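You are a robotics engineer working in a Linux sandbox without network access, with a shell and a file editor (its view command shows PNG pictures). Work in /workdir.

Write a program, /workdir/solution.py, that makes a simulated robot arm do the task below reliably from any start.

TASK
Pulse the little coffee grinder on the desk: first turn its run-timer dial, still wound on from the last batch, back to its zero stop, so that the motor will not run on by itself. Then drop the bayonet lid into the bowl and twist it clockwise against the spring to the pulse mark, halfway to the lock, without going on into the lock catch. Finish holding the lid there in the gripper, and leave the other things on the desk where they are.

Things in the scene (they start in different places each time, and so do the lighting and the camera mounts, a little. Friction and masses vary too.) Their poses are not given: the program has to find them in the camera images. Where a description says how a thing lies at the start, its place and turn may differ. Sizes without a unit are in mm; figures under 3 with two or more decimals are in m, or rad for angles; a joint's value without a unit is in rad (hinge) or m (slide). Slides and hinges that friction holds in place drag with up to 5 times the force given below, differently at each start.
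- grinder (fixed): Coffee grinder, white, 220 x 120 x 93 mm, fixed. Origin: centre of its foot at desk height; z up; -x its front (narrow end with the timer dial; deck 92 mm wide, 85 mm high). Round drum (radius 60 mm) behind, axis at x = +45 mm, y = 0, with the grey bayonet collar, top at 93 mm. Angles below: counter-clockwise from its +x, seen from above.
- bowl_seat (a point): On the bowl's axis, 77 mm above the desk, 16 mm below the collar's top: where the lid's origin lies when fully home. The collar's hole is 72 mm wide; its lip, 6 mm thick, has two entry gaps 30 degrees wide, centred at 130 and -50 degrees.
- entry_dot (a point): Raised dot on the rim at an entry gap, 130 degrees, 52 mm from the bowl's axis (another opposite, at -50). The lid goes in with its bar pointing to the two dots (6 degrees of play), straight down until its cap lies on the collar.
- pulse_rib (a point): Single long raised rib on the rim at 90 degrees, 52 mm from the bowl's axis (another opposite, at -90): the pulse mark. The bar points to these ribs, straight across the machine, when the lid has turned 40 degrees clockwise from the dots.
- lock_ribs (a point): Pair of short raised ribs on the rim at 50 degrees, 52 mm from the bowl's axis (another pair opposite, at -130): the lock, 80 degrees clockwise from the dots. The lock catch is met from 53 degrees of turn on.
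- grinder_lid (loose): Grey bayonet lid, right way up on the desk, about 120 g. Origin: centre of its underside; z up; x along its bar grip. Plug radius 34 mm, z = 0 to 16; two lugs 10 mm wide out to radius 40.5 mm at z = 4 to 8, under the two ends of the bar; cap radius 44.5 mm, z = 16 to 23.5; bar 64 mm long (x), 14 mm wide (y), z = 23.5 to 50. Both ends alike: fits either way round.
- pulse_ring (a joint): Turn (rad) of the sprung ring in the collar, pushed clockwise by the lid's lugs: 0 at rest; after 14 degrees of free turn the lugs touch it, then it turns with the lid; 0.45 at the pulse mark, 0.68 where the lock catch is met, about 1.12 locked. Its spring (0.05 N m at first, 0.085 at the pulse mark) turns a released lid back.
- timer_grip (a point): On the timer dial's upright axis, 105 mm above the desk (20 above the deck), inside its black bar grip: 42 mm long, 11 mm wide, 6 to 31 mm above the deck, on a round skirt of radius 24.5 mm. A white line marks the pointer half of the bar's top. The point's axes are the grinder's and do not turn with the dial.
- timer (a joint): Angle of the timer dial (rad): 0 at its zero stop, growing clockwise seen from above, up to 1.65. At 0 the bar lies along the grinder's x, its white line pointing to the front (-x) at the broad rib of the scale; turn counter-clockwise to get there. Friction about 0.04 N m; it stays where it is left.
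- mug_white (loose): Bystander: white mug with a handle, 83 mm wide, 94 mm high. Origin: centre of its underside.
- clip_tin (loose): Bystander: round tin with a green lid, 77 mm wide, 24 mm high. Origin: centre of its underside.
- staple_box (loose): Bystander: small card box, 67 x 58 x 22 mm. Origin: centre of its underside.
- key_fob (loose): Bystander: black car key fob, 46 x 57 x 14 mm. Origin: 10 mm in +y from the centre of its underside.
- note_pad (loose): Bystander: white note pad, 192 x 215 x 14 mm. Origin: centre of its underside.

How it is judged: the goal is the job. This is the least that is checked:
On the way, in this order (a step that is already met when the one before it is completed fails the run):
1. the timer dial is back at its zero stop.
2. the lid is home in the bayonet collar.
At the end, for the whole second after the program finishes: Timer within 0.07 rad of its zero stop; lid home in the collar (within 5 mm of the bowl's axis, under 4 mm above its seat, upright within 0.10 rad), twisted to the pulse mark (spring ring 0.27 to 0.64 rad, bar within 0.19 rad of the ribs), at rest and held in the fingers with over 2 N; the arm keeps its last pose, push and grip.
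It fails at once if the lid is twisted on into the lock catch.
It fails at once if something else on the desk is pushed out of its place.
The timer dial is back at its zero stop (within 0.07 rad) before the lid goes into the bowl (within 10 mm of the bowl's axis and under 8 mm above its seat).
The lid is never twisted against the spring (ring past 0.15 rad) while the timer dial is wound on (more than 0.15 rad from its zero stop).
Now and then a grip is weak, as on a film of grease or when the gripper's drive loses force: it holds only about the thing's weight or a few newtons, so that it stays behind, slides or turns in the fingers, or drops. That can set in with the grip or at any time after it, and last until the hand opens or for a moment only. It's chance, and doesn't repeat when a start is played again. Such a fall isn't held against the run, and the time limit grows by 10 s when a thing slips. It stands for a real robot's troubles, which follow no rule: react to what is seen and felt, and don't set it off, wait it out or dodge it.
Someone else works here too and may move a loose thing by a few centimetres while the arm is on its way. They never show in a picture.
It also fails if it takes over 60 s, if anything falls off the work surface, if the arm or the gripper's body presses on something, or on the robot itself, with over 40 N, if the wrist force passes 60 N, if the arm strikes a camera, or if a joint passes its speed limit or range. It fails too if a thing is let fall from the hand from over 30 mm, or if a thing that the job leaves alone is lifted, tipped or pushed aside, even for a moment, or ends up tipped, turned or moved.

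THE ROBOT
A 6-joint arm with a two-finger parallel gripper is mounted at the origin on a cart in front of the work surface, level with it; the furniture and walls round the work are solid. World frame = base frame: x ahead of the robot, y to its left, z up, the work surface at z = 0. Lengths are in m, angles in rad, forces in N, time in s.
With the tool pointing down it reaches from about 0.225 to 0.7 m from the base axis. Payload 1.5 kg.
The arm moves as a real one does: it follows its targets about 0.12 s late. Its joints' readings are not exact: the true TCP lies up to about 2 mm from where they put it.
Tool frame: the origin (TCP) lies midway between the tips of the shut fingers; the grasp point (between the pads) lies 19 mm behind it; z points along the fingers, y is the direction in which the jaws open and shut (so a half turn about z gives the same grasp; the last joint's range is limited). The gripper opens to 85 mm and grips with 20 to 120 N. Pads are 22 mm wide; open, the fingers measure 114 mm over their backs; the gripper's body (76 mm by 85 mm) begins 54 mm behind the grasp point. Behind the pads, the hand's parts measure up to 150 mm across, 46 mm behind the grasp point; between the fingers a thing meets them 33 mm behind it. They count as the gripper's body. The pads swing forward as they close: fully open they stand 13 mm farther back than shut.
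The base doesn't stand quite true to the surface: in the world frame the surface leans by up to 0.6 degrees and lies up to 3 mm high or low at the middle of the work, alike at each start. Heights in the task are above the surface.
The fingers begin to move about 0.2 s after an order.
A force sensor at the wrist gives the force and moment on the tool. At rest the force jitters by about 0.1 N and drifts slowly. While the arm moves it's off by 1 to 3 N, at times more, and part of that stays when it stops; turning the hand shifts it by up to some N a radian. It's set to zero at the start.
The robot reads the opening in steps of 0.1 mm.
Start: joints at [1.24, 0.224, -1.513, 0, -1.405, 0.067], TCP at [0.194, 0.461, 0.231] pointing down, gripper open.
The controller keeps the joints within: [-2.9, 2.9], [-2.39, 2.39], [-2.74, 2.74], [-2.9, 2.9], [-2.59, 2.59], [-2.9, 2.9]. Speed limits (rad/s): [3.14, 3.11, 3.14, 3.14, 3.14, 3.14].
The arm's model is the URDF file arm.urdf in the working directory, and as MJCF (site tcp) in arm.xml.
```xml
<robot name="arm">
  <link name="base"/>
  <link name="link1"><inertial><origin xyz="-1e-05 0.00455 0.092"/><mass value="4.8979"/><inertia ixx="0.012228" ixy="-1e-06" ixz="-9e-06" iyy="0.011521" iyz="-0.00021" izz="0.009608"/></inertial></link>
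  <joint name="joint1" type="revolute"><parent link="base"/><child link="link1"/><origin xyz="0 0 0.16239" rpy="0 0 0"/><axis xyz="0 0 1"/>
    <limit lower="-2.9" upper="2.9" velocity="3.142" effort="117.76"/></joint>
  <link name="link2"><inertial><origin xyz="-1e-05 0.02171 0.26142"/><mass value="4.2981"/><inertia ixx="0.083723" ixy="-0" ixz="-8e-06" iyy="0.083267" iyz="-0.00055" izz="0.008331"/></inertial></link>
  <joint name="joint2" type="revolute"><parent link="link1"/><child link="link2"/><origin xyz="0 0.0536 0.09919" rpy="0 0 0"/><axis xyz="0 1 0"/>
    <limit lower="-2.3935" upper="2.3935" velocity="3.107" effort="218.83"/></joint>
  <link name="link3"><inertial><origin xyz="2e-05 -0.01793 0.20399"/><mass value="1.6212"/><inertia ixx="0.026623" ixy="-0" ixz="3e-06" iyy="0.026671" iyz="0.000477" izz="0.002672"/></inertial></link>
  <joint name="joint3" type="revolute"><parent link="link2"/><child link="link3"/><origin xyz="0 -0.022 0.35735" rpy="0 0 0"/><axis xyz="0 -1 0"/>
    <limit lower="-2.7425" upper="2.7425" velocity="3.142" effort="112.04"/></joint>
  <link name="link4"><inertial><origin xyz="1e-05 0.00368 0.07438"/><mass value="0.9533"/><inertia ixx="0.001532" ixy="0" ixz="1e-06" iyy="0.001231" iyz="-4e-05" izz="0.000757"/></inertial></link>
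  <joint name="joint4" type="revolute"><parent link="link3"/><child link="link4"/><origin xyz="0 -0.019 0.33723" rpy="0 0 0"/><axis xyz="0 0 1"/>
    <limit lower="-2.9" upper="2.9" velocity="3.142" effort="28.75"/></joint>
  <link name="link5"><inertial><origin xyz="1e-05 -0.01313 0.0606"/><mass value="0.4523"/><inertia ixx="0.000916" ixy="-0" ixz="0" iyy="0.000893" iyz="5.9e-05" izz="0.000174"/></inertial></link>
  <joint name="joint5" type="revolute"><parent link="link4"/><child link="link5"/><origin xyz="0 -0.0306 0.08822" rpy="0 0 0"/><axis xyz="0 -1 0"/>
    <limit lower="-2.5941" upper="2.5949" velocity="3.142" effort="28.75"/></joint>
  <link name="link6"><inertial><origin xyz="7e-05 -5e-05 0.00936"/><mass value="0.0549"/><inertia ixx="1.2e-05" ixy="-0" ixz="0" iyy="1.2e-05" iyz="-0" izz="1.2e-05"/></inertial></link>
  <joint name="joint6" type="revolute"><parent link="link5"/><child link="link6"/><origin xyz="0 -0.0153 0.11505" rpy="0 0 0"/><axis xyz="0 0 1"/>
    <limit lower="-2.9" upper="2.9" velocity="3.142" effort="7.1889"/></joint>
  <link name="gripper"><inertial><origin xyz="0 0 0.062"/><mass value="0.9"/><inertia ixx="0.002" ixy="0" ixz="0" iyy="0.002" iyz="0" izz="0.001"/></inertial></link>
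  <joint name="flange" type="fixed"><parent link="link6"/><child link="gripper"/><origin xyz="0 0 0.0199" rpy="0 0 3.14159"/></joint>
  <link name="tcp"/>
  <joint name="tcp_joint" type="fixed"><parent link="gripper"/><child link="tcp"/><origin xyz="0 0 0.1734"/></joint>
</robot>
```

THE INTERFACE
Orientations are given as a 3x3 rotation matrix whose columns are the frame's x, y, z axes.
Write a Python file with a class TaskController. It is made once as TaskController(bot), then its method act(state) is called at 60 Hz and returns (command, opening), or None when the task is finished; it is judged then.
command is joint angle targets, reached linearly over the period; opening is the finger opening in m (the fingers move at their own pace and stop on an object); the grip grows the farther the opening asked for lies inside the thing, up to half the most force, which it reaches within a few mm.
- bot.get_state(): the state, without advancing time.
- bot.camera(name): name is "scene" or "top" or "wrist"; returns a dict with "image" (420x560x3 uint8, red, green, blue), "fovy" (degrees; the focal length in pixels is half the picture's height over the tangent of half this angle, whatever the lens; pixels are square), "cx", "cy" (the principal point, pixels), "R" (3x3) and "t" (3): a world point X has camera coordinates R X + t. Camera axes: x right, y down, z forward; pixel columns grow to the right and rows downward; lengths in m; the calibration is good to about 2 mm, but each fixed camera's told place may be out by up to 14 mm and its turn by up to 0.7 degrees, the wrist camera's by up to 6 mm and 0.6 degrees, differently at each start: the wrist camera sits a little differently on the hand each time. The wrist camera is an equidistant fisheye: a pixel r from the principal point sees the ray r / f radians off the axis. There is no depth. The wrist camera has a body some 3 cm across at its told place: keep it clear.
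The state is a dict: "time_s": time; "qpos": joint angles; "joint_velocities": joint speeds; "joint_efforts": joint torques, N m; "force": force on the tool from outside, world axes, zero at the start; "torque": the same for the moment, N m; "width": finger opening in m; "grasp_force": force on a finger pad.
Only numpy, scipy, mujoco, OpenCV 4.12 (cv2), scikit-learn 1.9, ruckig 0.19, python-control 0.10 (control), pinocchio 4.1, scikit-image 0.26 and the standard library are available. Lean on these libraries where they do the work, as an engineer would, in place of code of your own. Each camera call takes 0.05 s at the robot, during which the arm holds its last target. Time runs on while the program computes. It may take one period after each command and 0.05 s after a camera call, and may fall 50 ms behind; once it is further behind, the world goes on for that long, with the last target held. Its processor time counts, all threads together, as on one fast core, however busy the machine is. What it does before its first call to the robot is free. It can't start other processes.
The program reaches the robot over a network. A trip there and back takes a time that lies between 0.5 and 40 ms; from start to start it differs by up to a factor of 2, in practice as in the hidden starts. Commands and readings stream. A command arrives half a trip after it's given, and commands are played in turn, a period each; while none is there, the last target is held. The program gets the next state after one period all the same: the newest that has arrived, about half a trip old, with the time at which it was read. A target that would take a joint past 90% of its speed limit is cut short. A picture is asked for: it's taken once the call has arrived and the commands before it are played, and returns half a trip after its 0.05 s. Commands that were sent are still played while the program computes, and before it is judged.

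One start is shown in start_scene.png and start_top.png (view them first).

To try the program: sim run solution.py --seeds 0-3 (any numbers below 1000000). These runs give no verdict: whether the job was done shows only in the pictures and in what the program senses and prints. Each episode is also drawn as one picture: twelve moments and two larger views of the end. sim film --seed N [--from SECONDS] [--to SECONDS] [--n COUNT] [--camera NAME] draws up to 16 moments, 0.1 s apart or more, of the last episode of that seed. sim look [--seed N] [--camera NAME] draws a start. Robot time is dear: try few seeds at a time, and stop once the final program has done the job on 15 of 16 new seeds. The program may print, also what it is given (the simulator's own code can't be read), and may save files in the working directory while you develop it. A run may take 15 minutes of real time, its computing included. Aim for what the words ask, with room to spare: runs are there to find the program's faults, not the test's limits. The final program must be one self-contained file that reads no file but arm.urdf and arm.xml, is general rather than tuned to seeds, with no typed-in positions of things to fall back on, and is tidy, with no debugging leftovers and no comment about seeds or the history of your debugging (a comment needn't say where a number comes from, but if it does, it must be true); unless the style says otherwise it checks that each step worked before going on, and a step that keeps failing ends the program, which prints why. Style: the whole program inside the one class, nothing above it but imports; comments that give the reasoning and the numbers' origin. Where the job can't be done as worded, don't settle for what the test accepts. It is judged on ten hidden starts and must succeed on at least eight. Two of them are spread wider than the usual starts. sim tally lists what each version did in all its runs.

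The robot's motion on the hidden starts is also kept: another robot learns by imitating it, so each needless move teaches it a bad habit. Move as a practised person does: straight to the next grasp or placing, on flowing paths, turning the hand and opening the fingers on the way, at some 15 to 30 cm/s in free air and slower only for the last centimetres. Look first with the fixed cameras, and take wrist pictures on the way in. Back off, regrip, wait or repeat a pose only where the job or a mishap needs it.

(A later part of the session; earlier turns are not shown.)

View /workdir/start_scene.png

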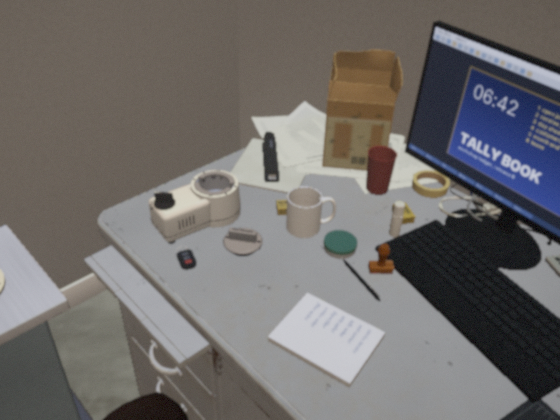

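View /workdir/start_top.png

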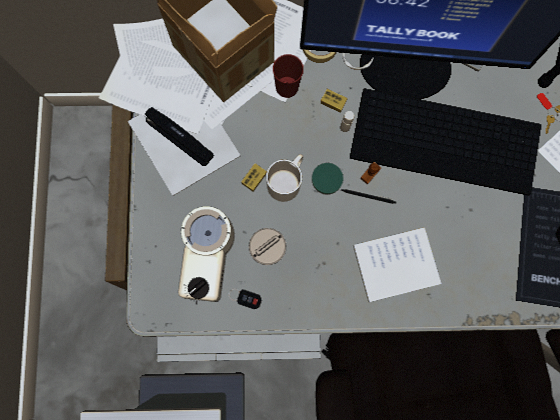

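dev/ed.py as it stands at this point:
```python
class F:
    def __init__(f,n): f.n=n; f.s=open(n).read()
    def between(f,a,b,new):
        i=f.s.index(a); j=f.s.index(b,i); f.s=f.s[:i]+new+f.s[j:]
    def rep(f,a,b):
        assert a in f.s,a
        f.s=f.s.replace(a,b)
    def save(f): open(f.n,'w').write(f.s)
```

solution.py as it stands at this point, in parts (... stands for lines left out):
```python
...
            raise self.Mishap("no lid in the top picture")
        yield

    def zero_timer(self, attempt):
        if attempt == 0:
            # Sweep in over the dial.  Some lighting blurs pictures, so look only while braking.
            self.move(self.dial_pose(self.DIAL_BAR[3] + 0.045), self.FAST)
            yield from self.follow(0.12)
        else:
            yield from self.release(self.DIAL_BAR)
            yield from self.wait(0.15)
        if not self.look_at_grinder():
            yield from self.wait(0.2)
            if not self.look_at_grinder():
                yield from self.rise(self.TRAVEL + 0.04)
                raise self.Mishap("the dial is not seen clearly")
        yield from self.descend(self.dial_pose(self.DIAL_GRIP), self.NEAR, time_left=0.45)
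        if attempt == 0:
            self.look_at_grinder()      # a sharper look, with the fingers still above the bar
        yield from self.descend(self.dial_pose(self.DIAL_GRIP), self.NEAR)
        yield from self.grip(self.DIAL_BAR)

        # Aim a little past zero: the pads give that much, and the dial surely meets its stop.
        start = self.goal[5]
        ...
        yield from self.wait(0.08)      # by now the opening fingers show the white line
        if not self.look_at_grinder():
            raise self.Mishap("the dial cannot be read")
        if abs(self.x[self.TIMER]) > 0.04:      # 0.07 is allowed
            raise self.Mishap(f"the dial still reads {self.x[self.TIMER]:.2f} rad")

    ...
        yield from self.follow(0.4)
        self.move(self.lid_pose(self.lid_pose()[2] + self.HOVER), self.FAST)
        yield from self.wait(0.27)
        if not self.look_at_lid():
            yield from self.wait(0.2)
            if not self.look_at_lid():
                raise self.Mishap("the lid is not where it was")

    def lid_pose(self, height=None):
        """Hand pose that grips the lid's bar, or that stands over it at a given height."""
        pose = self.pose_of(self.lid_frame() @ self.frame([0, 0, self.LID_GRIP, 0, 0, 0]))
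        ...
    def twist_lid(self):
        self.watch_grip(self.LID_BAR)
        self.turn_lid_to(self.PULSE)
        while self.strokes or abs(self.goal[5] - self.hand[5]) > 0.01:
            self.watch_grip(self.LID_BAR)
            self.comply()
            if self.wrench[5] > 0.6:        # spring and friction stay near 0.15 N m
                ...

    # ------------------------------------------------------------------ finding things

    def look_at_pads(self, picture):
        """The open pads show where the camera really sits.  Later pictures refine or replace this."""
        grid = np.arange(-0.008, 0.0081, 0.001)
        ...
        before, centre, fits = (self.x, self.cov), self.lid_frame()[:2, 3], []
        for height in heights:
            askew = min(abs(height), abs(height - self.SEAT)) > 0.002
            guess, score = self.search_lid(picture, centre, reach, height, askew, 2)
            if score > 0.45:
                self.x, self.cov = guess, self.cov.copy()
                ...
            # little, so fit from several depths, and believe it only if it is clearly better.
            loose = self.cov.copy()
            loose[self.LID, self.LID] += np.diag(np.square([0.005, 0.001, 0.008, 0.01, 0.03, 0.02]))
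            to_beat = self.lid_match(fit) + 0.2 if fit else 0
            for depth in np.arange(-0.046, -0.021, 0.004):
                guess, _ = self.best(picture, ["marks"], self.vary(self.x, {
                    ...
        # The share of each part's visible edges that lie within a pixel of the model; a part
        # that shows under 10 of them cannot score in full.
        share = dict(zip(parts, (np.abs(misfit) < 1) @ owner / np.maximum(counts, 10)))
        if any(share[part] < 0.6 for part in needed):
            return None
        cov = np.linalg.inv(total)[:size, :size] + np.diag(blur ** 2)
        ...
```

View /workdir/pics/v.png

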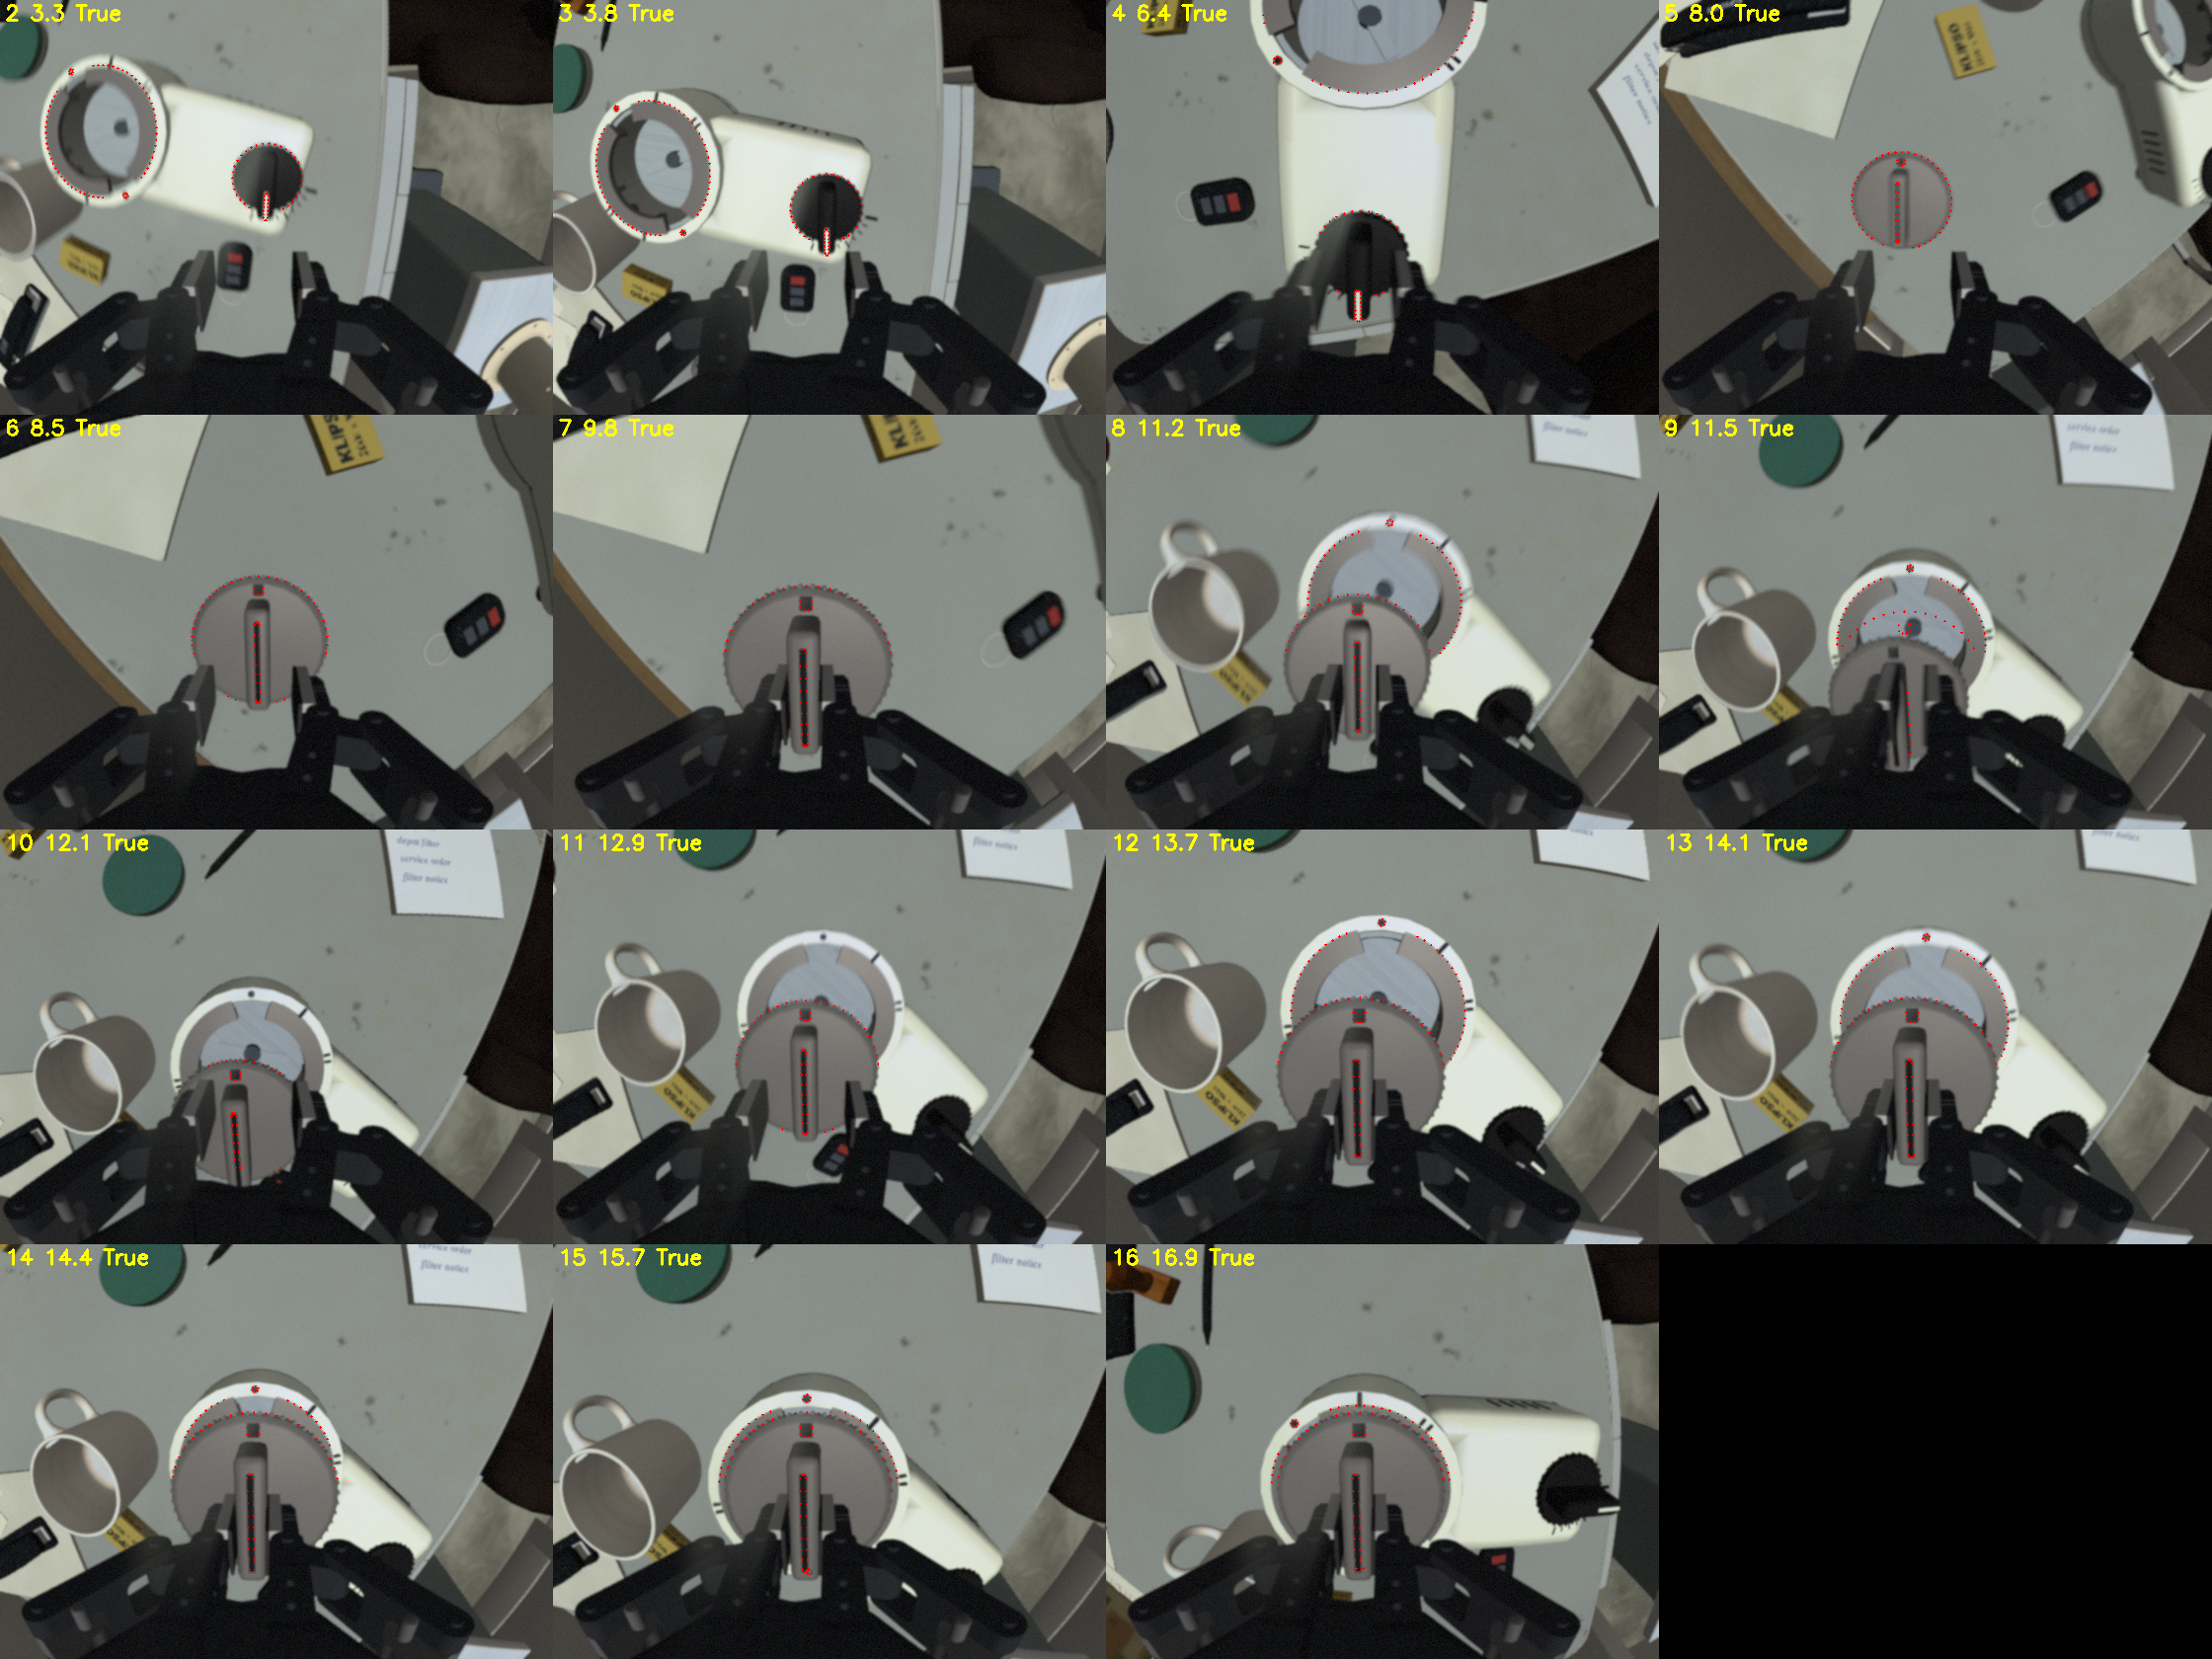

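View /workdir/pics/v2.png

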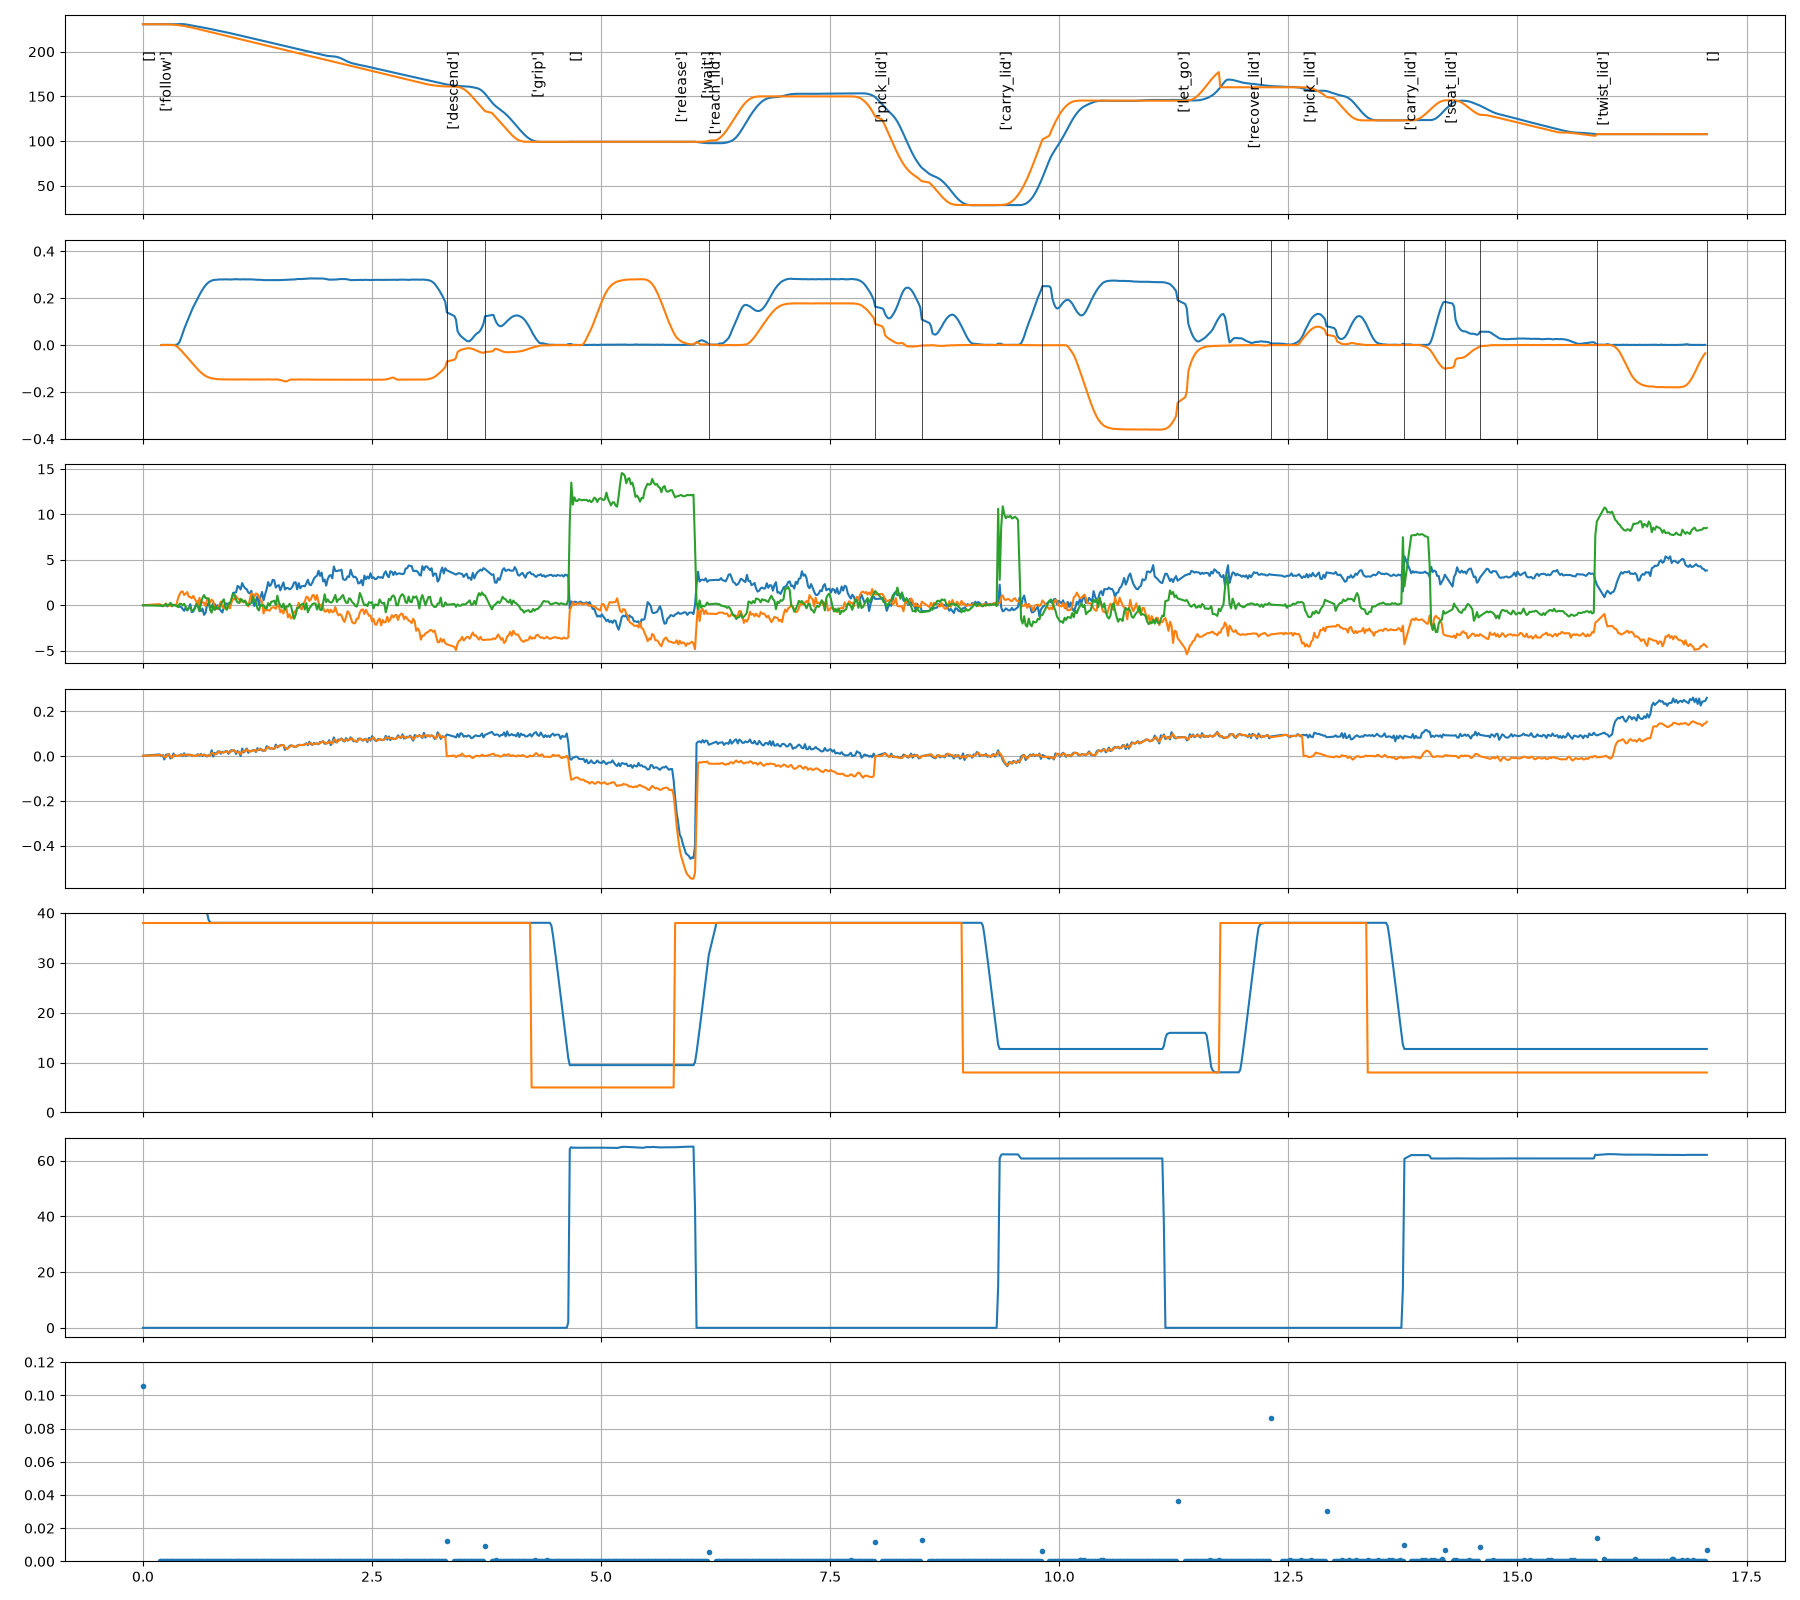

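```bash
cd /workdir; cat > dev/edit10.py <<'E'
from ed import F
f=F('solution.py'); rep=f.rep
f.between('''    def zero_timer(''','''        yield from self.descend(self.dial_pose(self.DIAL_GRIP), self.NEAR)
''','''    def zero_timer(self, attempt):
        if attempt == 0:
            # Sweep in and curve down, staying above the bar.  Pictures taken at full speed
            # can be blurred, so look only while braking.
            self.move(self.dial_pose(self.DIAL_BAR[3] + 0.07), self.FAST)
            yield from self.follow(0.35)
            self.move(self.dial_pose(self.DIAL_BAR[3] + 0.038), self.NEAR)
            yield from self.wait(0.25)
        else:
            yield from self.release(self.DIAL_BAR)
            yield from self.wait(0.15)      # for the fingers to uncover the white line
        if not (yield from self.look_twice(self.look_at_grinder)):
            yield from self.rise(self.TRAVEL + 0.04)
            raise self.Mishap("the dial is not seen clearly")
        self.move(self.dial_pose(self.goal[2] - self.x[self.GRINDER][2]), self.FAST)
        if attempt == 0:
            yield from self.descend(self.dial_pose(self.DIAL_GRIP), self.NEAR, time_left=0.4)
            self.look_at_grinder()      # a closer look, with the fingers still above the bar
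''')
rep('''        if not self.look_at_lid():
            yield from self.wait(0.2)
            if not self.look_at_lid():
                raise self.Mishap("the lid is not where it was")
''','''        if not (yield from self.look_twice(self.look_at_lid)):
            raise self.Mishap("the lid is not where it was")
''')
rep('''    def look_at_pads(''','''    def look_twice(self, look):
        """If a picture taken on the move is of no use, take another once the hand has slowed."""
        if look():
            return True
        yield from self.wait(0.2)
        return look()

    def look_at_pads(''')
rep('if abs(self.x[self.TIMER]) > 0.04:','if self.x[self.TIMER] > 0.04:')
rep('''        if any(share[part] < 0.6 for part in needed):''','''        # The groove's sides alone, which match however far the lid is off along its bar, make 0.64.
        if any(share[part] < (0.75 if part == "marks" else 0.6) for part in needed):''')
rep('+ 0.2 if fit else 0','+ 0.2 if fit else 1.3')
rep('height, askew, 2)','height, askew, 3)')
rep('''        while self.strokes or abs(self.goal[5] - self.hand[5]) > 0.01:
            self.watch_grip''','''        while self.strokes or abs(self.state["joint_velocities"][5]) > 0.02:
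            self.watch_grip''')
f.save()
E
PYTHONPATH=dev python dev/edit10.py; cat solution.py
```

```text
from collections import deque
from itertools import product
from types import SimpleNamespace

import cv2
import mujoco
import numpy as np
import ruckig
from scipy.linalg import block_diag
from scipy.spatial.transform import Rotation


class TaskController:
    """Zero the grinder's timer, then seat the bayonet lid and hold it at the pulse mark.

    The top camera finds the things to some 2 cm.  The lid has only 2 mm of play in the
    collar, so wrist pictures taken on the way feed a Kalman filter that fits edge models
    of the things and, from the hand's turning, calibrates the wrist camera's mount too.

    The job is a generator that yields once per control period.  A pose is x, y, z, roll,
    pitch, yaw.  The hand frame sits at the TCP with z up, x along the pads towards the
    camera and y across the jaws, so a held bar has the hand's own turn.  The grinder frame
    is the task's, shifted onto the bowl's axis.
    """

    class Mishap(Exception):
        """A step went wrong and may be tried again."""

    class Failure(Exception):
        """The job cannot go on."""

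    PERIOD = 1 / 60
    TRIES = 5

    # Sizes from the task's description.
    DECK, COLLAR, SEAT = 0.085, 0.093, 0.077
    DIAL_BAR = (0.021, 0.0055, 0.091, 0.116)    # half length, half width, bottom, top
    LID_BAR = (0.032, 0.007, 0.0235, 0.050)
    CAP_RADIUS = 0.0445
    ENTRY, PULSE = np.radians(-50), np.radians(-90)
    # Measured in wrist pictures.
    DIAL_X, SKIRT_RADIUS, COLLAR_RADIUS = -0.130, 0.024, 0.0491
    WORKSPACE = (0.46, 0), (0.28, 0.62)     # centre and half sizes of what the arm can reach

    # The fingertips stop 7 to 8 mm above skirt and cap, which covers the error in height
    # and leaves about 18 mm of each bar between the pads.
    DIAL_GRIP, LID_GRIP = 0.099, 0.0305
    OPENING = 0.038     # 12 mm each side of a bar, yet narrow beside the neighbours
    SQUEEZE = 0.006     # asked for inside a bar: enough for the full 60 N
    TRAVEL = 0.150      # fingertip height that clears the dial, the tallest thing near by
    HOVER = 0.032       # this far above the grip the fingertips are 12 mm over the lid's bar
    FAST, NEAR, CREEP = 0.28, 0.12, 0.025

    # Layout of the filter's state.  The lid's pose is kept in the grinder's frame, as both
    # stand on the same desk, or in the hand's frame while it is held.
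    MOUNT, GRINDER, TIMER, LID = slice(0, 6), slice(6, 12), 12, slice(13, 19)
    ON_DIAL, ON_LID = ("skirt", "pointer"), ("marks", "cap")

    def __init__(self, bot):
        cv2.setNumThreads(1)
        self.bot = bot
        self.model = mujoco.MjModel.from_xml_path("arm.xml")
        self.data = mujoco.MjData(self.model)
        self.planner = ruckig.Ruckig(1)
        self.edges = self.edge_models()
        self.x = np.zeros(19)
        self.cov = np.eye(19)
        self.reset(self.MOUNT, 0, [0.003] * 3 + [0.006] * 3)    # half the stated bounds
        self.held = self.seated = self.overloaded = False
        self.goal = self.hand = np.zeros(6)
        self.strokes = []
        self.wrenches = deque(maxlen=4)
        self.bias = np.zeros(6)
        self.job = self.run()

    def act(self, state):
        self.state = state
        self.hand = self.pose_of(self.forward(state["qpos"]))
        self.wrenches.append(np.r_[state["force"], state["torque"]])
        self.wrench = np.mean(list(self.wrenches)[-2:], axis=0) - self.bias
        overloaded, self.overloaded = self.overloaded, np.linalg.norm(state["force"]) > 40
        try:
            if self.overloaded and not overloaded:      # a reflex, well before the wrist's 60 N
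                self.halt(back=slice(3))
                self.job.throw(self.Mishap("the wrist is overloaded"))
            else:
                next(self.job)
        except StopIteration:
            return None
        except self.Failure as why:
            print(f"Stopped at {state['time_s']:.1f} s: {why}")
            return None
        for stroke in self.strokes:
            stroke.time += self.PERIOD
        self.strokes = [s for s in self.strokes if s.time < s.profile.duration]
        return self.inverse(self.command()), self.opening

    # ------------------------------------------------------------------ the job

    def run(self):
        self.joints = np.array(self.state["qpos"])
        self.goal = self.hand.copy()
        self.opening = self.OPENING
        open_hand = self.picture("wrist")
        self.mount = open_hand.view @ self.frame(self.hand)     # as told; the filter corrects it
        self.look_at_pads(open_hand)
        yield from self.retry(self.survey, "finding the grinder and the lid")
        yield from self.retry(self.zero_timer, "turning the timer to zero")
        yield from self.retry(self.pulse, "bringing the lid to the pulse mark")

    def retry(self, step, what):
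        for attempt in range(self.TRIES):
            try:
                return (yield from step(attempt))
            except self.Mishap as why:
                print(f"{self.state['time_s']:.1f} s, {what}: {why}")
                self.halt()
        raise self.Failure(f"{what} failed {self.TRIES} times")

    def survey(self, attempt):
        """Find both things in the top camera, anywhere within the arm's reach."""
        picture = self.picture("top")
        if not self.find_grinder(picture):
            raise self.Mishap("no grinder in the top picture")
        if not self.find_lid_from_above(picture):
            raise self.Mishap("no lid in the top picture")
        yield

    def zero_timer(self, attempt):
        if attempt == 0:
            # Sweep in and curve down, staying above the bar.  Pictures taken at full speed
            # can be blurred, so look only while braking.
            self.move(self.dial_pose(self.DIAL_BAR[3] + 0.07), self.FAST)
            yield from self.follow(0.35)
            self.move(self.dial_pose(self.DIAL_BAR[3] + 0.038), self.NEAR)
            yield from self.wait(0.25)
        else:
            yield from self.release(self.DIAL_BAR)
            yield from self.wait(0.15)      # for the fingers to uncover the white line
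        if not (yield from self.look_twice(self.look_at_grinder)):
            yield from self.rise(self.TRAVEL + 0.04)
            raise self.Mishap("the dial is not seen clearly")
        self.move(self.dial_pose(self.goal[2] - self.x[self.GRINDER][2]), self.FAST)
        if attempt == 0:
            yield from self.descend(self.dial_pose(self.DIAL_GRIP), self.NEAR, time_left=0.4)
            self.look_at_grinder()      # a closer look, with the fingers still above the bar
        yield from self.descend(self.dial_pose(self.DIAL_GRIP), self.NEAR)
        yield from self.grip(self.DIAL_BAR)

        # Aim a little past zero: the pads give that much, and the dial surely meets its stop.
        start = self.goal[5]
        self.move(self.goal + [0, 0, 0, 0, 0, self.x[self.TIMER] + 0.025], self.NEAR, turn_rate=1.4)
        while self.strokes or self.goal[5] - self.hand[5] > 0.015:
            self.watch_grip(self.DIAL_BAR)
            self.comply()
            if self.wrench[5] < -0.4:       # twice the stiffest dial's drag: this is the stop
                self.halt(back=5)
                break
            yield
        self.x[self.TIMER] -= self.hand[5] - start

        yield from self.release(self.DIAL_BAR)
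        self.move(np.r_[self.goal[:2], self.TRAVEL, self.goal[3:]], self.FAST)
        yield from self.wait(0.08)      # by now the opening fingers show the white line
        if not self.look_at_grinder():
            raise self.Mishap("the dial cannot be read")
        if self.x[self.TIMER] > 0.04:      # 0.07 is allowed
            raise self.Mishap(f"the dial still reads {self.x[self.TIMER]:.2f} rad")

    def dial_pose(self, height):
        """Hand pose on the dial's axis with the pads along the bar."""
        timer = self.x[self.TIMER]
        pose = self.pose_of(self.frame(self.x[self.GRINDER])
                            @ self.frame([self.DIAL_X, 0, height, 0, 0, -timer]))
        return self.half_turn(pose, np.arctan2(pose[1], pose[0]) - timer / 2, sweep=timer)

    def pulse(self, attempt):
        if attempt == 0:
            yield from self.reach_lid()
        else:
            yield from self.let_go()
            yield from self.recover_lid()
        yield from self.pick_lid()
        if not self.seated:
            yield from self.carry_lid()
            yield from self.seat_lid()
        yield from self.twist_lid()

    def reach_lid(self):
        """Arc over to the lid and look on the way down, since someone may have moved it."""
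        while self.command()[2] < self.DIAL_BAR[3]:
            yield
        self.move(self.lid_pose(self.goal[2]), self.FAST)
        yield from self.follow(0.4)
        self.move(self.lid_pose(self.lid_pose()[2] + self.HOVER), self.FAST)
        yield from self.wait(0.27)
        if not (yield from self.look_twice(self.look_at_lid)):
            raise self.Mishap("the lid is not where it was")

    def lid_pose(self, height=None):
        """Hand pose that grips the lid's bar, or that stands over it at a given height."""
        pose = self.pose_of(self.lid_frame() @ self.frame([0, 0, self.LID_GRIP, 0, 0, 0]))
        if height is not None:
            pose[2] = height
        # From afar, take the way round that turns the hand least between here and the bowl.
        near = self.goal[5]
        if np.linalg.norm(pose[:2] - self.goal[:2]) > 0.08:
            near = (near + self.x[self.GRINDER][5] + self.ENTRY) / 2
        return self.half_turn(pose, near, sweep=self.PULSE - self.ENTRY)

    def pick_lid(self):
        """Come down on the bar, with a last look just before the fingers pass its top."""
        for attempt in range(self.TRIES):
            target = self.lid_pose()
            hover = self.lid_pose(min(self.goal[2], target[2] + self.HOVER))
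            yield from self.descend(hover, self.FAST, time_left=0 if attempt else 0.2)
            yield from self.descend(target, self.NEAR, time_left=0.38)
            if not self.look_at_lid():
                raise self.Mishap("lost sight of the lid")
            shift = self.lid_pose() - target
            if np.linalg.norm(shift[:2]) < 0.006 and abs(shift[5]) < 0.15:
                break
            self.halt()
        else:
            raise self.Mishap("the lid does not lie still")
        yield from self.descend(self.lid_pose(), self.NEAR)
        self.source = self.goal.copy()
        self.seated = self.seated or self.lid_in_bowl()     # a dropped lid may have fallen home
        # The jaws centre and square the bar; how it sits along the pads is left to the camera.
        self.reset(self.LID, [0, 0, -self.LID_GRIP, 0, 0, 0], [0.002, 0.0003, 0.001, 0.005, 0.007, 0.005])
        self.held = True
        yield from self.grip(self.LID_BAR)

    def bowl_pose(self, height):
        """Hand pose that holds the lid over the entry gaps, its underside at the given height."""
        lid = self.pose_of(self.frame(self.x[self.GRINDER]) @ self.frame([0, 0, height, 0, 0, self.ENTRY]))
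        lid = self.half_turn(lid, self.goal[5], sweep=self.PULSE - self.ENTRY)
        return self.hand_for(self.frame(lid), lid[5])

    def hand_for(self, lid, near):
        """The hand pose that brings the held lid to a frame, with its yaw unwrapped near another."""
        pose = self.pose_of(lid @ np.linalg.inv(self.frame(self.x[self.LID])))
        pose[5] = near + self.wrap(pose[5] - near)
        return pose

    def carry_lid(self):
        """Lift, swing over and line up with the entry gaps in one arc, no higher than needed."""
        path = np.linspace(self.lid_in_grinder()[:2], [0, 0], 20)
        over_dial = np.linalg.norm(path - [self.DIAL_X, 0], axis=1).min() < self.CAP_RADIUS + 0.04
        height = (self.DIAL_BAR[3] if over_dial else self.COLLAR) + 0.022
        top = self.bowl_pose(height)[2]
        self.move(np.r_[self.goal[:2], top, self.goal[3:]], self.FAST)
        while self.command()[2] < top - 0.05:
            self.watch_grip(self.LID_BAR)
            yield
        if self.look_at_held_lid() > 0.003:
            raise self.Mishap("the lid is sliding in the fingers")
        # Swing off only once the lid is about to clear the collar and the mug, both 93 to 94 mm.
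        while self.command()[2] < top - 0.035:
            self.watch_grip(self.LID_BAR)
            yield
        self.move(self.bowl_pose(height), self.FAST)
        yield from self.follow(0.2, self.watch_drop)
        self.look_at_held_lid()

    def seat_lid(self):
        """Lower the lid through the gaps until its cap is felt on the collar."""
        nudge = np.zeros(6)
        for attempt in range(self.TRIES):
            self.move(self.bowl_pose(self.COLLAR + 0.005) + nudge, self.NEAR)
            yield from self.follow(0 if attempt else 0.12, self.watch_drop)
            self.look_at_held_lid()     # from here the collar's near side shows round the cap
            self.move(self.bowl_pose(self.COLLAR + 0.005) + nudge, self.NEAR)
            self.tare()
            if not (yield from self.touch_down(self.bowl_pose(self.SEAT + 0.002) + nudge, self.CREEP)):
                # Land gently, and aim deep in case the lid slides up in the fingers before it is felt.
                yield from self.touch_down(self.bowl_pose(self.SEAT - 0.008) + nudge, self.CREEP / 2)
            moment = self.wrench[3:5]
            self.look_at_held_lid()
            self.seated = self.lid_in_bowl()
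            if self.seated:
                return
            print(f"{self.state['time_s']:.1f} s: the lid caught on the lip")
            # The moment tells on which side the plug landed on the lip: step away from it.
            nudge[:2] += 0.0012 * np.array([moment[1], -moment[0]]) / max(np.linalg.norm(moment), 0.05)
        raise self.Mishap("the lid does not go into the collar")

    def twist_lid(self):
        self.watch_grip(self.LID_BAR)
        self.turn_lid_to(self.PULSE)
        while self.strokes or abs(self.state["joint_velocities"][5]) > 0.02:
            self.watch_grip(self.LID_BAR)
            self.comply()
            if self.wrench[5] > 0.6:        # spring and friction stay near 0.15 N m
                self.halt(back=5)
                raise self.Mishap("the lid jams in the collar")
            yield
        self.look_at_held_lid()
        if not self.grip_is_firm(self.LID_BAR):
            raise self.Mishap("the grip has gone weak")
        lid = self.lid_in_grinder()
        error = self.wrap(2 * (lid[5] - self.PULSE)) / 2
        # Turned this far inside the bowl, the lugs are under the lip, which holds the lid home.
        if abs(error) > 0.08 or not self.lid_in_bowl():     # 0.19 rad is allowed
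            raise self.Mishap("the lid is not home at the pulse mark")
        print(f"Done at {self.state['time_s']:.1f} s: timer {self.x[self.TIMER]:+.3f} rad, "
              f"bar {error:+.3f} rad from the ribs, lid {1000 * (lid[2] - self.SEAT):+.1f} mm above its seat, "
< truncated lines 308-648 >
...od to some 2 cm; the desk to 3 mm and 0.6 degrees.
        self.reset(self.GRINDER, guess[self.GRINDER], [0.02, 0.02, 0.0025, 0.007, 0.007, 0.04])
        self.reset(self.TIMER, guess[self.TIMER], 0.2)
        return score > 0.5

    def find_lid_from_above(self, picture):
        guess, score = self.search_lid(picture, *self.WORKSPACE, 0, False, 5)
        if score > 0.6:
            self.reset(self.LID, guess[self.LID], 0.02)
        return score > 0.6

    def search_lid(self, picture, centre, reach, height, askew, count):
        """Mug and tin are round too: the dark marks of the bar tell which circle is the lid."""
        lx = self.LID.start
        to_grinder = np.linalg.inv(self.frame(self.x[self.GRINDER]))
        level = (self.frame(self.x[self.GRINDER]) @ [*self.x[self.LID][:2], height + 0.02, 1])[2]
        grid = np.array([0, -0.002, 0.002])
        tilts = [0, -0.12, 0.12, -0.24, 0.24] if askew else [0]
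        found = []
        for circle in self.circles(picture, centre, reach, level, self.CAP_RADIUS, count):
            guess = self.x.copy()
            guess[self.LID] = [*(to_grinder @ [*circle, level, 1])[:2], height, 0, 0, 0]
            guess, _ = self.best(picture, ["marks"], self.vary(guess, {
                lx: grid, lx + 1: grid, lx + 3: tilts, lx + 5: np.radians(np.arange(0, 180, 5))}))
            found.append(self.best(picture, ["marks"], self.vary(guess, {
                lx: grid / 2, lx + 1: grid / 2, lx + 5: np.radians(np.arange(-4, 5, 1))})))
        return max(found, key=lambda f: f[1])

    def circles(self, picture, centre, reach, level, radius, count):
        """The likeliest centres of a level circle, from edge directions in a plan view.

        Directions are used, not brightness, as the lid can be the desk's own shade.
        """
        cell = 0.002
        half = np.broadcast_to(reach, 2) + radius
        xs, ys = (c + np.arange(-h, h, cell) for c, h in zip(centre, half))
        points = np.stack(np.broadcast_arrays(xs[:, None], ys, level), axis=-1)
        view = self.frame(self.x[self.MOUNT]) @ picture.view if picture.wrist else picture.view
        pixels = self.project(picture, view, points.reshape(-1, 3)).reshape(len(xs), len(ys), 2)
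        plan = self.sample(picture.shade, pixels)
        gx, gy = cv2.Scharr(plan, -1, 0, 1, scale=1 / 32), cv2.Scharr(plan, -1, 1, 0, scale=1 / 32)
        energy = gx * gx + gy * gy + 0.02 ** 2
        n = int(radius / cell) + 3
        kx, ky = np.mgrid[-n:n + 1, -n:n + 1]
        ring = np.exp(-0.5 * (np.hypot(kx, ky) - radius / cell) ** 2)
        twice = 2 * np.arctan2(ky, kx)
        votes = (cv2.filter2D((gx * gx - gy * gy) / energy, -1, ring * np.cos(twice))
                 + cv2.filter2D(2 * gx * gy / energy, -1, ring * np.sin(twice)))
        rows, cols = np.nonzero(votes == cv2.dilate(votes, np.ones((15, 15))))
        order = np.argsort(-votes[rows, cols])[:count]
        return np.c_[xs[rows[order]], ys[cols[order]]]

    # ------------------------------------------------------------------ models and filter

    def edge_models(self):
        """Each thing's crisp edges, in mm; sizes the task does not give were measured in pictures.

        A row holds a point, the level normal from the dark side to the bright one, the height
        of the wall's foot (the outline where the wall faces the camera), and how far to
        either side the shade is probed.
        """
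        def ring(centre, radius, z, foot, degrees, probe=3.0):
            c, s = np.cos(np.radians(degrees)), np.sin(np.radians(degrees))
            return [(centre[0] + radius * a, centre[1] + radius * b, z, a, b, foot, probe, 3)
                    for a, b in zip(c, s)]

        def stripe(x0, x1, half, z, count, dark):
            sign, probes = (1, (half, 2.5)) if dark else (-1, (2.5, half))
            sides = [(x, s * half, z, 0, s * sign, z, *probes)
                     for x in np.linspace(x0 + 1.5, x1 - 1.5, count) for s in (1, -1)]
            ends = [(x, y, z, s * sign, 0, z, *probes)
                    for x, s in ((x0, -1), (x1, 1)) for y in (-half / 3, half / 3)]
            return sides + ends

        collar = ring((0, 0), 1000 * self.COLLAR_RADIUS, 93, 93,
                       np.r_[np.arange(-28, 110, 5), np.arange(152, 290, 5)])    # not the gaps
        for dot in (self.ENTRY, self.ENTRY + np.pi):
            collar += ring((52 * np.cos(dot), 52 * np.sin(dot)), 1.8, 93.3, 93.3,
                            np.arange(0, 360, 60), probe=1.8)
        deck = [(x, s * 44, 85, 0, -s, 85, 6, 10) for s in (1, -1) for x in range(-140, -60, 10)]
        skirt = ring((0, 0), 1000 * self.SKIRT_RADIUS, 89, 85.5, np.arange(0, 360, 10))
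        pointer = stripe(-20, -3, 1.3, 116.3, 7, False)
        marks = (stripe(-25, 25, 1.3, 50, 9, True) + stripe(34.2, 40.3, 2.8, 24, 2, True)
                 + stripe(-40.3, -34.2, 2.8, 24, 2, True))
        marks = [row for row in marks if abs(row[0]) < 40]      # the outer ends touch the dark bevel
        cap = ring((0, 0), 44.5, 20, 16, np.arange(0, 360, 7.5), probe=0.7)
        # The side face of each open pad, in a frame with x across the jaws and y up the fingers:
        # its edge against the black gripping face, and its end against the bright metal.
        pads = ([(s * 43.6, y, 11, s, 0, 11, 1.5, 1.5) for s in (1, -1) for y in range(19, 48, 4)]
                + [(s * x, 51, 11, 0, 1, 11, 2, 1.5) for s in (1, -1) for x in (45, 46, 47, 48)])
        scale = np.array([1, 1, 1, 1000, 1000, 1, 1, 1]) / 1000
        parts = dict(pads=pads, collar=collar, deck=deck, skirt=skirt, pointer=pointer, marks=marks, cap=cap)
        return {name: np.array(rows) * scale for name, rows in parts.items()}

    def picture(self, name):
        shot = self.bot.camera(name)
        view = np.eye(4)
        view[:3, :3], view[:3, 3] = shot["R"], shot["t"]
        grey = cv2.cvtColor(shot["image"].astype(np.float32), cv2.COLOR_RGB2GRAY)
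        if name == "wrist":
            grey = cv2.GaussianBlur(grey, (0, 0), 0.6)
        return SimpleNamespace(
            wrist=name == "wrist", view=view, grey=grey, shade=np.log(grey + 10),
            centre=np.array([shot["cx"], shot["cy"]]), width=self.state["width"],
            lead=np.linalg.norm(self.command()[:3] - self.hand[:3]),    # 0.12 s of the arm's motion
            focal=grey.shape[0] / 2 / np.tan(np.radians(shot["fovy"]) / 2))

    def view_of(self, picture, thing, states):
        """Transforms from a thing's frame to the camera's, for one state or a stack of them."""
        on_lid = thing in self.ON_LID
        if thing == "pads":
            view = self.mount[:, [1, 2, 0, 3]]
        elif on_lid and self.held:
            view = self.mount
        else:
            view = picture.view @ self.frame(states[..., self.GRINDER])
        if on_lid:
            view = view @ self.frame(states[..., self.LID])
        if thing in self.ON_DIAL:
            turn = np.multiply.outer(states[..., self.TIMER], [0, 0, 0, 0, 0, -1])
            view = view @ self.frame(turn + [self.DIAL_X, 0, 0, 0, 0, 0])
        return self.frame(states[..., self.MOUNT]) @ view if picture.wrist else view

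    @staticmethod
    def transform(matrix, points):
        return points @ np.swapaxes(matrix[..., :3, :3], -1, -2) + matrix[..., None, :3, 3]

    def project(self, picture, view, points):
        p = self.transform(view, points)
        if picture.wrist:
            off_axis = np.sqrt(p[..., 0] ** 2 + p[..., 1] ** 2) + 1e-9
            scale = np.arctan2(off_axis, p[..., 2]) / off_axis
        else:
            scale = 1 / p[..., 2]
        return picture.centre + picture.focal * scale[..., None] * p[..., :2]

    @staticmethod
    def sample(image, pixels, method=cv2.INTER_LINEAR):
        return cv2.remap(image, pixels.astype(np.float32), None, method, borderMode=cv2.BORDER_REPLICATE)

    @staticmethod
    def vary(state, offsets):
        """A stack of states: every combination of the offsets, given by place in the state."""
        grid = np.stack(np.meshgrid(*offsets.values(), indexing="ij"), axis=-1).reshape(-1, len(offsets))
        states = np.tile(state, (len(grid), 1))
        states[:, list(offsets)] += grid
        return states

    def best(self, picture, things, states, thin=1):
        """The state whose edges best have dark on one side and bright on the other, and its score."""
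        score = 0
        for thing in things:
            rows = self.edges[thing][::thin]
            normals = np.c_[rows[:, 3:5], np.zeros(len(rows))]
            view = self.view_of(picture, thing, states)
            dark, bright = (self.sample(picture.shade, self.project(picture, view, rows[:, :3] + side))
                            for side in (-normals * rows[:, 6:7], normals * rows[:, 7:8]))
            score = score + np.tanh((bright - dark) / 0.15).mean(axis=1) / len(things)
        return states[np.argmax(score)], score.max()

    def visible_edges(self, picture, thing, state):
        """A thing's edge points and normals that no bar, finger or held lid hides."""
        def crossing(to_camera, level):
            """Where the lines of sight cross a level plane of another frame."""
            to_frame = np.linalg.inv(to_camera)
            ends, eye = self.transform(to_frame @ view, points), to_frame[:3, 3]
            return (ends + (eye - ends) * (level - ends[:, 2:]) / (eye[2] - ends[:, 2:]))[:, :2].T

        rows, view = self.edges[thing], self.view_of(picture, thing, state)
        points, normals = rows[:, :3].copy(), np.c_[rows[:, 3:5], np.zeros(len(rows))]
        if thing == "pads":
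            return points, normals
        facing = np.sum(normals * (np.linalg.inv(view)[:3, 3] - points), axis=1) > 0
        points[facing, 2] = rows[facing, 5]

        pixels = self.project(picture, view, points)
        seen = np.all((pixels > 8) & (pixels < np.array(picture.grey.shape[::-1]) - 8), axis=1)
        # In the plane of the fingertips the view is free ahead of the pads and between them.
        x, y = crossing(self.frame(state[self.MOUNT]) @ self.mount, 0)
        seen &= (x > 0.014) | ((np.abs(y) < picture.width / 2 - 0.003) & (x > -0.05))
        if thing != "collar":
            length, half, bottom, top = self.DIAL_BAR if thing in self.ON_DIAL else self.LID_BAR
            for level in np.linspace(bottom + 0.002, top, 4):
                x, y = crossing(view, level)
                seen &= (points[:, 2] > top - 0.001) | (np.abs(x) > length + 0.001) | (np.abs(y) > half + 0.002)
        elif self.held:
            seen &= np.hypot(*crossing(self.view_of(picture, "cap", state), 0.018)) > self.CAP_RADIUS + 0.003
        return points[seen], normals[seen]

    def measure(self, picture, thing, state, reach):
        """Pixel distances from the model's edges to the picture's, and their Jacobian."""
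        points, normals = self.visible_edges(picture, thing, state)
        if len(points) == 0:
            return np.zeros(0), np.zeros((0, len(state))), 0
        delta = 1e-5
        views = self.view_of(picture, thing, state + np.r_[np.zeros((1, len(state))), delta * np.eye(len(state))])
        pixels = self.project(picture, views, points)
        along = self.project(picture, views[0], points + delta * np.cross([0, 0, 1], normals)) - pixels[0]
        across = np.c_[-along[:, 1], along[:, 0]] / np.linalg.norm(along, axis=1)[:, None]
        jacobian = np.sum((pixels[1:] - pixels[0]) * across, axis=2).T / delta

        steps = np.arange(-reach - 0.5, reach + 0.6, 0.5)
        profile = self.sample(picture.grey, pixels[0][:, None] + steps[:, None] * across[:, None], cv2.INTER_CUBIC)
        rise = profile[:, 2:] - profile[:, :-2]
        peak = rise.argmax(axis=1)
        inner = peak.clip(1, rise.shape[1] - 2)
        before, at, after = (rise[np.arange(len(rise)), inner + k] for k in (-1, 0, 1))
        offset = steps[inner + 1] + 0.25 * (before - after) / (before - 2 * at + after - 1e-6)
        clear = (peak == inner) & (at > 4)      # grey levels per pixel, above the noise
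        return offset[clear], jacobian[clear], len(points)

    def fit(self, picture, guess, prior, needed, helping):
        """Iterated Kalman update from a wrist picture; None unless the needed parts match."""
        parts, size = needed + helping, len(self.x)
        # The joints' error changes from pose to pose.  With the lid in hand, only where the
        # collar lies relative to it matters, so there the newest picture counts most.
        drift = np.zeros(size)
        drift[self.GRINDER][:3] = [0.0012, 0.0012, 0.0005] if self.held else 0.0005
        # Motion blur may shift this one picture: it must not bind the earlier ones, or the later.
        blur = np.zeros(size)
        blur[self.GRINDER][:3] = 0.06 * picture.lead
        # Glare pushes all of a part's edges towards the dark side by up to a pixel.  That
        # gets an unknown of its own for each part, or it would be taken for distance.
        information = block_diag(np.linalg.inv(prior + np.diag(drift ** 2 + blur ** 2)), np.eye(len(parts)) / 0.5 ** 2)
        state = guess.copy()
        for reach in (5, 3, 2):
            offsets, jacobians, counts = zip(*(self.measure(picture, part, state, reach) for part in parts))
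            owner = np.repeat(np.eye(len(parts)), [len(o) for o in offsets], axis=0)
            offsets, jacobian = np.concatenate(offsets), np.c_[np.concatenate(jacobians), owner]
            pull = information[:, :size] @ (self.x - state)
            misfit = offsets
            for _ in range(4):
                # Half a pixel of noise, with Cauchy weights against stray edges.
                weights = 1 / (0.5 ** 2 * (1 + (misfit / (0.25 * reach)) ** 2))
                total = information + jacobian.T @ (weights[:, None] * jacobian)
                step = np.linalg.solve(total, jacobian.T @ (weights * offsets) + pull)
                misfit = offsets - jacobian @ step
            state += step[:size]
        # The share of each part's visible edges that lie within a pixel of the model; a part
        # that shows under 10 of them cannot score in full.
        share = dict(zip(parts, (np.abs(misfit) < 1) @ owner / np.maximum(counts, 10)))
        # The groove's sides alone, which match however far the lid is off along its bar, make 0.64.
        if any(share[part] < (0.75 if part == "marks" else 0.6) for part in needed):
            return None
        cov = np.linalg.inv(total)[:size, :size] + np.diag(blur ** 2)
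        return SimpleNamespace(x=state, cov=cov, share=share)

    def adopt(self, fit):
        if fit:
            self.x, self.cov = fit.x, fit.cov
        return fit is not None

    def reset(self, part, mean, sigma):
        """Give a part of the state a new value, unrelated to the rest."""
        index = np.arange(len(self.x))[part]
        self.x[index] = mean
        self.cov[index, :] = self.cov[:, index] = 0
        self.cov[index, index] = np.square(sigma)
```

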